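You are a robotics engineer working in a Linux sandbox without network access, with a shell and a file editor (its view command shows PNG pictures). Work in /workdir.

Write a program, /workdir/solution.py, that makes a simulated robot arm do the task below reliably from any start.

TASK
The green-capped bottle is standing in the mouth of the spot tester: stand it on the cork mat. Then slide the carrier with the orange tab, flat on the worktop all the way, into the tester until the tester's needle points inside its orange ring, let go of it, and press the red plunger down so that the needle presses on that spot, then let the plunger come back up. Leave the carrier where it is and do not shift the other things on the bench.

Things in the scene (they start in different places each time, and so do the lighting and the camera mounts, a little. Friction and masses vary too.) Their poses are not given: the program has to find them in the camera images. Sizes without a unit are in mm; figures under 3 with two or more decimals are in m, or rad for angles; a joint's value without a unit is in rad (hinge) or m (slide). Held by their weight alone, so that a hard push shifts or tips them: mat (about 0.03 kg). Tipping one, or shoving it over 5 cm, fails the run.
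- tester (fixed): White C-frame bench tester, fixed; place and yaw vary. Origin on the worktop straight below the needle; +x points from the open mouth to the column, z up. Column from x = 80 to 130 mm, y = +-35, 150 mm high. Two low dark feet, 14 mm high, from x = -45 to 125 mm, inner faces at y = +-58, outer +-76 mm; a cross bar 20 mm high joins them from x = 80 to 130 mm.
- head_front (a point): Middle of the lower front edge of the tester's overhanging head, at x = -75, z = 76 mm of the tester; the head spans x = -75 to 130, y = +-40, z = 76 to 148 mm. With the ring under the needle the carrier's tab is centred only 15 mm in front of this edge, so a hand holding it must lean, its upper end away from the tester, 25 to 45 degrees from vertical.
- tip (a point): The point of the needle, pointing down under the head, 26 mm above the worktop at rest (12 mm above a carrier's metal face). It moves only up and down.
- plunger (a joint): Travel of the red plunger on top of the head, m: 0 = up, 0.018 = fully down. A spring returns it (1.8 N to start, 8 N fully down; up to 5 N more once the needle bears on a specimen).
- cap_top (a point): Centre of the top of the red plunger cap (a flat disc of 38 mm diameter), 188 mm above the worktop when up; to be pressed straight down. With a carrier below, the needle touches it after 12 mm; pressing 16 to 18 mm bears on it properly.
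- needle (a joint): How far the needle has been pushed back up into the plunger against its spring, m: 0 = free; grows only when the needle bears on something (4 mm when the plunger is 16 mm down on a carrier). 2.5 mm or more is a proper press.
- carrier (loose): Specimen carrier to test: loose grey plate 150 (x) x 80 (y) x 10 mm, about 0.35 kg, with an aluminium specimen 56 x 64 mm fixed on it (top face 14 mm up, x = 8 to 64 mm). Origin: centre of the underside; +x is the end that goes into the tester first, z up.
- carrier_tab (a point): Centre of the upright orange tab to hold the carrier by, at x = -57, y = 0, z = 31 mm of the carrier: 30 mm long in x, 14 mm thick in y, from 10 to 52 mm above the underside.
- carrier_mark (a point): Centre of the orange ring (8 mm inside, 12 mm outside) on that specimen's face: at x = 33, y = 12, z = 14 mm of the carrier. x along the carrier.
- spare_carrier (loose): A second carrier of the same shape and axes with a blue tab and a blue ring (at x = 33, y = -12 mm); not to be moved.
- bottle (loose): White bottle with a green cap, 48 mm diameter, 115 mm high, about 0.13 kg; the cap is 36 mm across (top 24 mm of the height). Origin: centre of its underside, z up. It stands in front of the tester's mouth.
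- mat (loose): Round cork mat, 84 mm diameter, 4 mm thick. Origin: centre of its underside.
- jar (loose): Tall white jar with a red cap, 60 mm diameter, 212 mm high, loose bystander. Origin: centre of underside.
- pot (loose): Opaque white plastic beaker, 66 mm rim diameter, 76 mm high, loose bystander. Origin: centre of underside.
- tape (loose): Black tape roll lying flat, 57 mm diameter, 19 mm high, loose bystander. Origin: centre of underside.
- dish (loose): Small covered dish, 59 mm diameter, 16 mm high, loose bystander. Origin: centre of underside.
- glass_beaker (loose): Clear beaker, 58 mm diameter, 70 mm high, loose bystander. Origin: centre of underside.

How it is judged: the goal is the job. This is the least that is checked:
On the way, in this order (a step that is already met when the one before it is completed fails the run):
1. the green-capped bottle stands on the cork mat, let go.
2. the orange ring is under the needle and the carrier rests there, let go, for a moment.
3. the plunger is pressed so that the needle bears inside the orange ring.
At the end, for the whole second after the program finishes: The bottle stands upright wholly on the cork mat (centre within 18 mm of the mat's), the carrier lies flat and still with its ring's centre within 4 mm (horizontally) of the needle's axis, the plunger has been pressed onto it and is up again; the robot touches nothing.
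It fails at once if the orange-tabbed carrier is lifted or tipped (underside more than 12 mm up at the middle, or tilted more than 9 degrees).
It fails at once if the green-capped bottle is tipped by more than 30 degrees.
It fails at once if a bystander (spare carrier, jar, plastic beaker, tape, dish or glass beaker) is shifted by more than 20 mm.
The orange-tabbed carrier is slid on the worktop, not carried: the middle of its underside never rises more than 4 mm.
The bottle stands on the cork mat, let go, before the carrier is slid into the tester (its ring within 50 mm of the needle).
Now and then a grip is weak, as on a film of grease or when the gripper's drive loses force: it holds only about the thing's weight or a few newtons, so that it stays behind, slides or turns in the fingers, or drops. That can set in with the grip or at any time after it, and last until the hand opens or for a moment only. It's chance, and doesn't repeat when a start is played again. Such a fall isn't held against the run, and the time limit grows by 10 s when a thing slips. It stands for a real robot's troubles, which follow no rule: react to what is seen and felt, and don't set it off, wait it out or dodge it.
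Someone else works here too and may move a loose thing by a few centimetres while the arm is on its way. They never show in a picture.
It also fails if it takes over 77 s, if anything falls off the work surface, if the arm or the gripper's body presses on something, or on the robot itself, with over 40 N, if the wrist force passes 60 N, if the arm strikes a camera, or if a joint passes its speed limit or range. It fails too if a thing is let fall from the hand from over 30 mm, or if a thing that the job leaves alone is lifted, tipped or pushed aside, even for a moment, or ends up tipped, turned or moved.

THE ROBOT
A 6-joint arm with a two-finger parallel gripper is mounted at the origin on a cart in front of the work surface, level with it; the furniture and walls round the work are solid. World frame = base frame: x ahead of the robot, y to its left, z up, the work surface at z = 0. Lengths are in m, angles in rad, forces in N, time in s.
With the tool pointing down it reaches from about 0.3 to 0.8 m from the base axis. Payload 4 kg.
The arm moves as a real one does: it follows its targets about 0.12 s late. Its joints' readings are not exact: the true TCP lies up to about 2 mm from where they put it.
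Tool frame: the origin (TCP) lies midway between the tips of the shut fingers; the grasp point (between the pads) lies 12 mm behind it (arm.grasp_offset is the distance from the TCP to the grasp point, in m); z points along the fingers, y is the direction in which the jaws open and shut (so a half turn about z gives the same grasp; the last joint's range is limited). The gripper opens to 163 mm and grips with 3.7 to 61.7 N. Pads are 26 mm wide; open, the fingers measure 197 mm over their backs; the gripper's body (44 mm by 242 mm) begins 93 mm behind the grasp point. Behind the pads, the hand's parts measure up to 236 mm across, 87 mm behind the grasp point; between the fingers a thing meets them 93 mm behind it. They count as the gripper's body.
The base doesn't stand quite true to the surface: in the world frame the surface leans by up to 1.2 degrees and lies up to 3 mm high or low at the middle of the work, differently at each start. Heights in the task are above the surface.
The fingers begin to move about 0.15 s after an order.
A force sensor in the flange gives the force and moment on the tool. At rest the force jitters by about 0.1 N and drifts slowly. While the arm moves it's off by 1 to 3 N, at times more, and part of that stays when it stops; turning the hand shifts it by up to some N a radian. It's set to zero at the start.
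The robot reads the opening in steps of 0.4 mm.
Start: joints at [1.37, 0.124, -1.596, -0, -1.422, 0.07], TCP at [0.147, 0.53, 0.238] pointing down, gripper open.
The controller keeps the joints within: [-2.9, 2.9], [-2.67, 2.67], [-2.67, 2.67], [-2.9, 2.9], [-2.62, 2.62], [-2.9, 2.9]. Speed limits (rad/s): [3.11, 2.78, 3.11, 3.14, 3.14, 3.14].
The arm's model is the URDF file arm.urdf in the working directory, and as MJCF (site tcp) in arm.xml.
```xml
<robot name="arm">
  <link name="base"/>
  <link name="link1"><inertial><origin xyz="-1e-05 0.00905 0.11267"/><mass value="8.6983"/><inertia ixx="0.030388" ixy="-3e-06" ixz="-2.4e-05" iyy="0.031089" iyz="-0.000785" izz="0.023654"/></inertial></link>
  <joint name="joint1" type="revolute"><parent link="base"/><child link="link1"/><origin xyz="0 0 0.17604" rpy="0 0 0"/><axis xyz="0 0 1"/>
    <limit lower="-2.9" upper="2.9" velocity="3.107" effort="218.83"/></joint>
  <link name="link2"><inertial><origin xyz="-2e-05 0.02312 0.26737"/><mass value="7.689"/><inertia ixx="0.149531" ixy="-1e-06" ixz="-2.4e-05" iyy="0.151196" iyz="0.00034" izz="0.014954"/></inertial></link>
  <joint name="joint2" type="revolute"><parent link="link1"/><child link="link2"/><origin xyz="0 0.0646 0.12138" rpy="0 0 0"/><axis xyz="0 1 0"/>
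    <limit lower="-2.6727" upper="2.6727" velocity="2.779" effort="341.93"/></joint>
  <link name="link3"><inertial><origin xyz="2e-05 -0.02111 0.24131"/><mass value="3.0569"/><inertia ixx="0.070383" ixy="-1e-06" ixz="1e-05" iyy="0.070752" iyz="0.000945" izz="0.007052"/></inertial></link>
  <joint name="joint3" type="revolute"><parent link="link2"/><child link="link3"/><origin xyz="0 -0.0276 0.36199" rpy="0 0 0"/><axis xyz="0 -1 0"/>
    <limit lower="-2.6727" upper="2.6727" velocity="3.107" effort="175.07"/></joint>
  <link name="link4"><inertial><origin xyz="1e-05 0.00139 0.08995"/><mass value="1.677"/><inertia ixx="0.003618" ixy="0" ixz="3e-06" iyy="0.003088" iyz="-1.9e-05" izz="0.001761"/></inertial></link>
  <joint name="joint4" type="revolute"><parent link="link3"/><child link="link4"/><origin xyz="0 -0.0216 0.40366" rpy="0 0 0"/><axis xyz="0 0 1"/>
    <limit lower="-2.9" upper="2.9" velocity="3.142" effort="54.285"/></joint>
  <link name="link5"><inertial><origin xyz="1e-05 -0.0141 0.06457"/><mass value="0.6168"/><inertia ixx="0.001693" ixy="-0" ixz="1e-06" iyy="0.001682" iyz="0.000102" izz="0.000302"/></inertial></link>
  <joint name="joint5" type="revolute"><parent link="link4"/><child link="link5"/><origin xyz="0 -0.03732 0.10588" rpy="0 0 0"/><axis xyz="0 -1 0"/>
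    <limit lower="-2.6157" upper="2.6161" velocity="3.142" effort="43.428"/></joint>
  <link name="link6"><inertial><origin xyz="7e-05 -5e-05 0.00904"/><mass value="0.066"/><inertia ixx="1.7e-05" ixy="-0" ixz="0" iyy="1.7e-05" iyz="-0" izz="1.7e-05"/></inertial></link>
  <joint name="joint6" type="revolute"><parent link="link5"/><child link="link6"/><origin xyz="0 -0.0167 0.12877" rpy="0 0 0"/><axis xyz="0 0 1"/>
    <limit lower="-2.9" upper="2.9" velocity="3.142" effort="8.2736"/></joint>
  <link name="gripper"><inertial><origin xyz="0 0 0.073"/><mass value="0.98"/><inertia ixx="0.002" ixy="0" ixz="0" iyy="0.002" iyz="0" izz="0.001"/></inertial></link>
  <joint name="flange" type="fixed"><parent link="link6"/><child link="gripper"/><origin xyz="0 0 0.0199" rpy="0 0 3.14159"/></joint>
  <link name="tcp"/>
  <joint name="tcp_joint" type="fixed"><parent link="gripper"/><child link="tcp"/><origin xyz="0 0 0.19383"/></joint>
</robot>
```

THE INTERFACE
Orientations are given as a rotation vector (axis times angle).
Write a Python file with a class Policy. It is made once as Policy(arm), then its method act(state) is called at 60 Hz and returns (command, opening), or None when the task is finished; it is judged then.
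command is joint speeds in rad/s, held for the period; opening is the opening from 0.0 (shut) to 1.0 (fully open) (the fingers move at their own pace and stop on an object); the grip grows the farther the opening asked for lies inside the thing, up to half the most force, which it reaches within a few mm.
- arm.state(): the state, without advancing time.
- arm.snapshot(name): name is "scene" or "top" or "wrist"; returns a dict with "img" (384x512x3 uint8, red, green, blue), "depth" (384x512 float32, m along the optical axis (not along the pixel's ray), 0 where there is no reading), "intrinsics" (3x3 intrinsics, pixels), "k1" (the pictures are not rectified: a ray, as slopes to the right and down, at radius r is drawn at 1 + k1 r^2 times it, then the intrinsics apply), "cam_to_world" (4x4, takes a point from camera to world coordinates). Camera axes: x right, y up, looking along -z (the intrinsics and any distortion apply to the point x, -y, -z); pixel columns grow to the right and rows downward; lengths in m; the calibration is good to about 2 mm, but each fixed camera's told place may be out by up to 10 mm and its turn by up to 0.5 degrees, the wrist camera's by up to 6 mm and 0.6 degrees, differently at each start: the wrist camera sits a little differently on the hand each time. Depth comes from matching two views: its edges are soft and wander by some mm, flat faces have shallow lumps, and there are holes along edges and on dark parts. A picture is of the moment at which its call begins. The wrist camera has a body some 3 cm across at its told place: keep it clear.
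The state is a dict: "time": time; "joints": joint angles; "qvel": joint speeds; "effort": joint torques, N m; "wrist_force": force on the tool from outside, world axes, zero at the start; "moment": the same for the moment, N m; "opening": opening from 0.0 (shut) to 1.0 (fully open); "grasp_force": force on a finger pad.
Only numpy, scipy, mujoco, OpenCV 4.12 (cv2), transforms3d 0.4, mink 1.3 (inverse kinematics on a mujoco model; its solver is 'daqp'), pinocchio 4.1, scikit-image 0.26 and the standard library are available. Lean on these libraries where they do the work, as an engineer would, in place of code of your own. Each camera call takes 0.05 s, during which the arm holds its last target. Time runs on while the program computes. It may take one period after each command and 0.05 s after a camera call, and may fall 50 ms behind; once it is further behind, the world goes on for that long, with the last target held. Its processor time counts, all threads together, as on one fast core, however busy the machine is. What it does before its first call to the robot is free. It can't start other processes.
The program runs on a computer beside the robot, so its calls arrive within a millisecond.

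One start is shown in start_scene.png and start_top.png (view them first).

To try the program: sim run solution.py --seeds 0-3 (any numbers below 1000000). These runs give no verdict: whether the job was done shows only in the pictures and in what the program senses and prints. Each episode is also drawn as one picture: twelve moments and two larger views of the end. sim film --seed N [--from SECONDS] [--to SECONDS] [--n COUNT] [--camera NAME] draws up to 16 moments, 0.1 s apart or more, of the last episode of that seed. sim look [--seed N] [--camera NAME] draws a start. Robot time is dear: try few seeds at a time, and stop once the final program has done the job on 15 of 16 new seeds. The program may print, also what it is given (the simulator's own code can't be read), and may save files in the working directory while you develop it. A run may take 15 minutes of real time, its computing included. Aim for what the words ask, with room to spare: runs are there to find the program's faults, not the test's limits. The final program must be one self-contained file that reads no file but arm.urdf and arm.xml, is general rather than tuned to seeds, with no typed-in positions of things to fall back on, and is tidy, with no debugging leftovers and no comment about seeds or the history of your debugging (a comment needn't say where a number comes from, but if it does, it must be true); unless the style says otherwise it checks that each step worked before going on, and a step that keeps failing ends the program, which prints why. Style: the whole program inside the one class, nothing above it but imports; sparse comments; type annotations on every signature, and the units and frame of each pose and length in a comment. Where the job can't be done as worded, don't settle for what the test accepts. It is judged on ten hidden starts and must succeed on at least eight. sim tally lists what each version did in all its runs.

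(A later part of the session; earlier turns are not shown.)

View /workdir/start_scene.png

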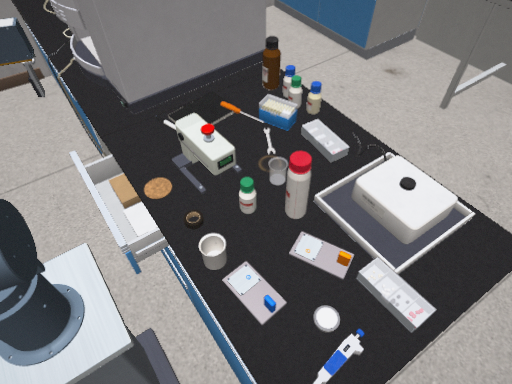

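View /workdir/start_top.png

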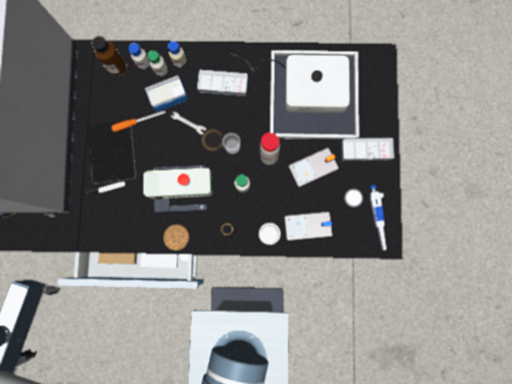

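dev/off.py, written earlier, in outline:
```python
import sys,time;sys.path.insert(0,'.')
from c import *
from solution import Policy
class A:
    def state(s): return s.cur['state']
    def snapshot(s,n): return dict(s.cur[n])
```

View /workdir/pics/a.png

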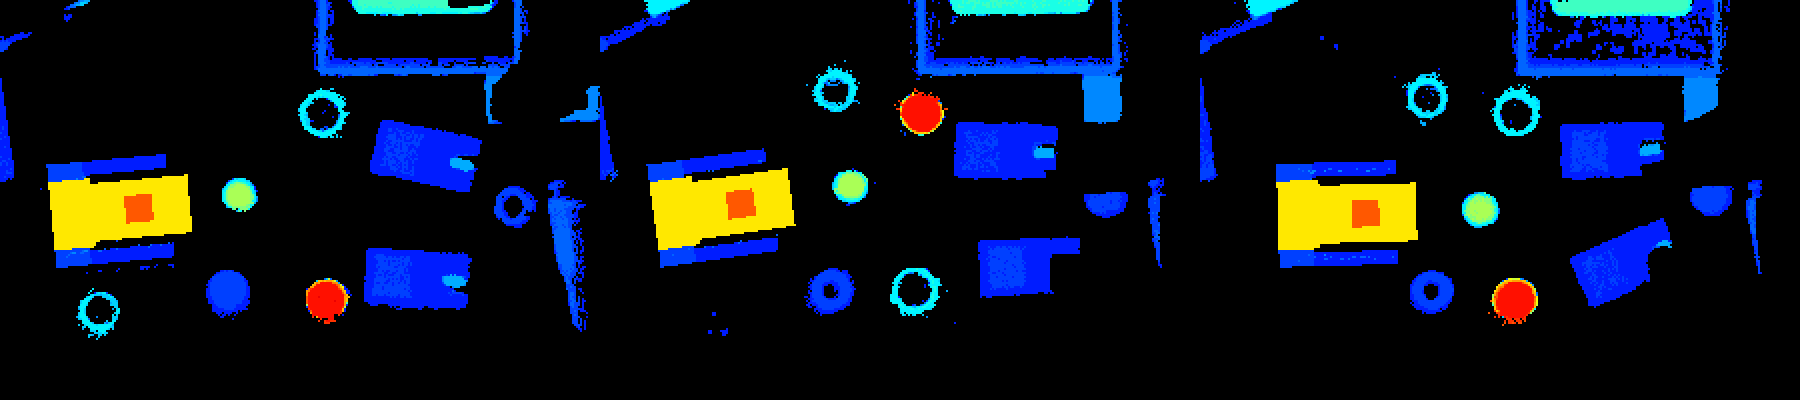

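```bash
cd /workdir; cat > dev/ba.py <<'E'
from off import *
from scipy.optimize import least_squares
import sys
a=A()
for TH in (.008,.010,.012,.014):
  DS=[]
  for e in (8,1,3):
    log,S=pickle.load(open(f'data/e{e}.pkl','rb'));a.cur=S[0];p=Policy(a);p.overview()
    fd=p.find_disc;p.find_disc=lambda v,c,g,z,r,t,re:fd(v,c,g,z,r,TH,re)
    for i in range(1,9):
        a.cur=S[i];v=p.look()
        if i==1: p.tester=p.find_tester(v)
        p.calibrate(v);p.sightings[-1].q=S[i]['state']['joints'];p.sightings[-1].m=np.linalg.inv(v.flange)@v.cam_to_world
    DS.append(p)
  for intr,jo in ((0,0),(1,0),(0,1),(1,1)):
    def err(X):
        g=X[:4];pic=[];o=[]
        marks=np.array([[-.033+g[0],.067+g[1],.016+g[2]],[-.033+g[0],-.067-g[1],.016+g[2]],[0,0,.188],[0,0,.026+g[3]]])
        for p,x in zip(DS,X[4:].reshape(3,-1)):
            mount=p.rigid(x[:3],x[3:6]);bench=p.rigid([0,0,x[10]],[x[11],x[12],0]);pl=p.place(p.tester+x[13:16],marks)
            for s in p.sightings:
                cam=np.linalg.solve(bench,fk(s.q+x[20:26]))@s.m@mount;ex=p.apply(np.linalg.inv(cam),pl[s.ids])
                sl=s.slopes*(1+x[16]+x[19]*(s.slopes**2).sum(1,keepdims=True))+x[17:19]
                pic.append((ex[:,:2]/ex[:,2:]-sl).ravel()/.001)
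                r=s.rays.copy();r[:,:2]=r[:,:2]*(1+x[16]+x[19]*(r[:,:2]**2).sum(1,keepdims=True))-x[17:19]
                o.append(p.apply(cam,r*(s.depth*p.depth_gain(s.rays,x[6:10]))[:,None])[:,2]/.006)
            o+=[x[:10]/np.r_[[.004]*3,[.006]*3,[.01]*4],x[16:20]/(.02 if intr else 1e-6),x[20:]/(.002 if jo else 1e-6)]
        err.pic=np.concatenate(pic)
        return np.concatenate(pic+o)
    f=least_squares(err,np.zeros(4+78),x_scale=.01,loss='soft_l1',f_scale=2,max_nfev=12);err(f.x)
    print(TH,intr,jo,'cost',round(f.cost,1),'pic',err.pic.std().round(2),f.x[:4])
    if TH==.012 and intr: print(f.x[4:].reshape(3,-1)*1000//.1/10)
E
OMP_NUM_THREADS=1 python dev/ba.py
```

```text
0.008 0 0 cost 137.0 pic 0.97 [ 0.0031 -0.0001  0.0022 -0.0002]
0.008 1 0 cost 129.4 pic 0.82 [ 0.0031  0.0001  0.0022 -0.0001]
0.008 0 1 cost 126.7 pic 0.87 [ 0.0031 -0.0001  0.0024 -0.    ]
0.008 1 1 cost 119.6 pic 0.74 [ 0.003   0.0001  0.0022 -0.0001]
0.01 0 0 cost 162.0 pic 1.32 [ 0.0032 -0.0001  0.0013 -0.001 ]
0.01 1 0 cost 157.0 pic 1.2 [ 0.0032 -0.0001  0.0013 -0.001 ]
0.01 0 1 cost 151.7 pic 1.2 [ 0.0031 -0.0001  0.0012 -0.0011]
0.01 1 1 cost 146.5 pic 1.1 [ 0.0031 -0.0001  0.0012 -0.0011]
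0.012 0 0 cost 246.2 pic 2.2 [ 0.0029  0.0001  0.0018 -0.0006]
0.012 1 0 cost 176.1 pic 1.59 [ 0.0032 -0.      0.001  -0.0013]
[[  3.    2.4  -0.2   6.   -0.7  -5.6   0.8   5.8   4.4   0.9   1.1  -2.5   5.1   1.1  -2.8 -10.4  -3.6   5.8   7.3  -1.2   0.   -0.1  -0.1  -0.1   0.    0. ]
 [  3.7   1.9  -3.    3.   -7.2 -13.5 -10.4   5.6  -2.3   0.9   5.   -1.1  13.2   0.1  -1.7   6.5  10.4   5.    1.3 -35.   -0.1  -0.1   0.   -0.1   0.    0. ]
 [ -0.5  -2.3  -2.2   0.2  -1.6 -11.1  -4.5  -1.9  -4.1  -0.6 -13.3   5.7 -22.2   1.4  -0.6 -18.4  -2.2  -2.4  -7.2   9.5  -0.1   0.    0.   -0.1   0.    0. ]]
0.012 0 1 cost 177.5 pic 1.7 [ 0.0031 -0.0001  0.0016 -0.0007]
0.012 1 1 cost 162.1 pic 1.48 [ 0.0032 -0.      0.0012 -0.0012]
[[  3.5   2.7  -0.5   5.4  -0.7  -4.7  -0.1   6.    3.4   0.8   0.8  -3.3   5.3   1.4  -4.   -9.8  -2.8   6.1   7.4   1.7   0.   -0.4  -1.6  -1.9   1.5   0.5]
 [  4.5   2.2  -4.    2.9  -5.6 -11.2 -11.7   4.   -2.5   1.1   4.1  -1.5  13.2   0.7  -2.2   6.9  11.4   4.2   1.2 -29.9  -0.1  -0.1  -1.1  -1.2   1.7   0.8]
 [  0.   -2.1  -1.6  -1.   -1.9  -9.9  -4.   -1.2  -4.4  -0.1 -12.8   4.8 -19.5   0.5  -1.5 -17.3  -2.   -1.7  -7.3   4.9   0.    0.7  -1.8  -1.2   0.7   0.7]]
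0.014 0 0 cost 207.9 pic 2.16 [ 0.0033 -0.0001  0.0022 -0.0001]
0.014 1 0 cost 184.1 pic 1.8 [ 0.0033  0.      0.0017 -0.0006]
0.014 0 1 cost 196.9 pic 2.01 [ 0.0032 -0.0001  0.0023 -0.    ]
0.014 1 1 cost 170.9 pic 1.64 [ 0.0032 -0.      0.0019 -0.0005]
```

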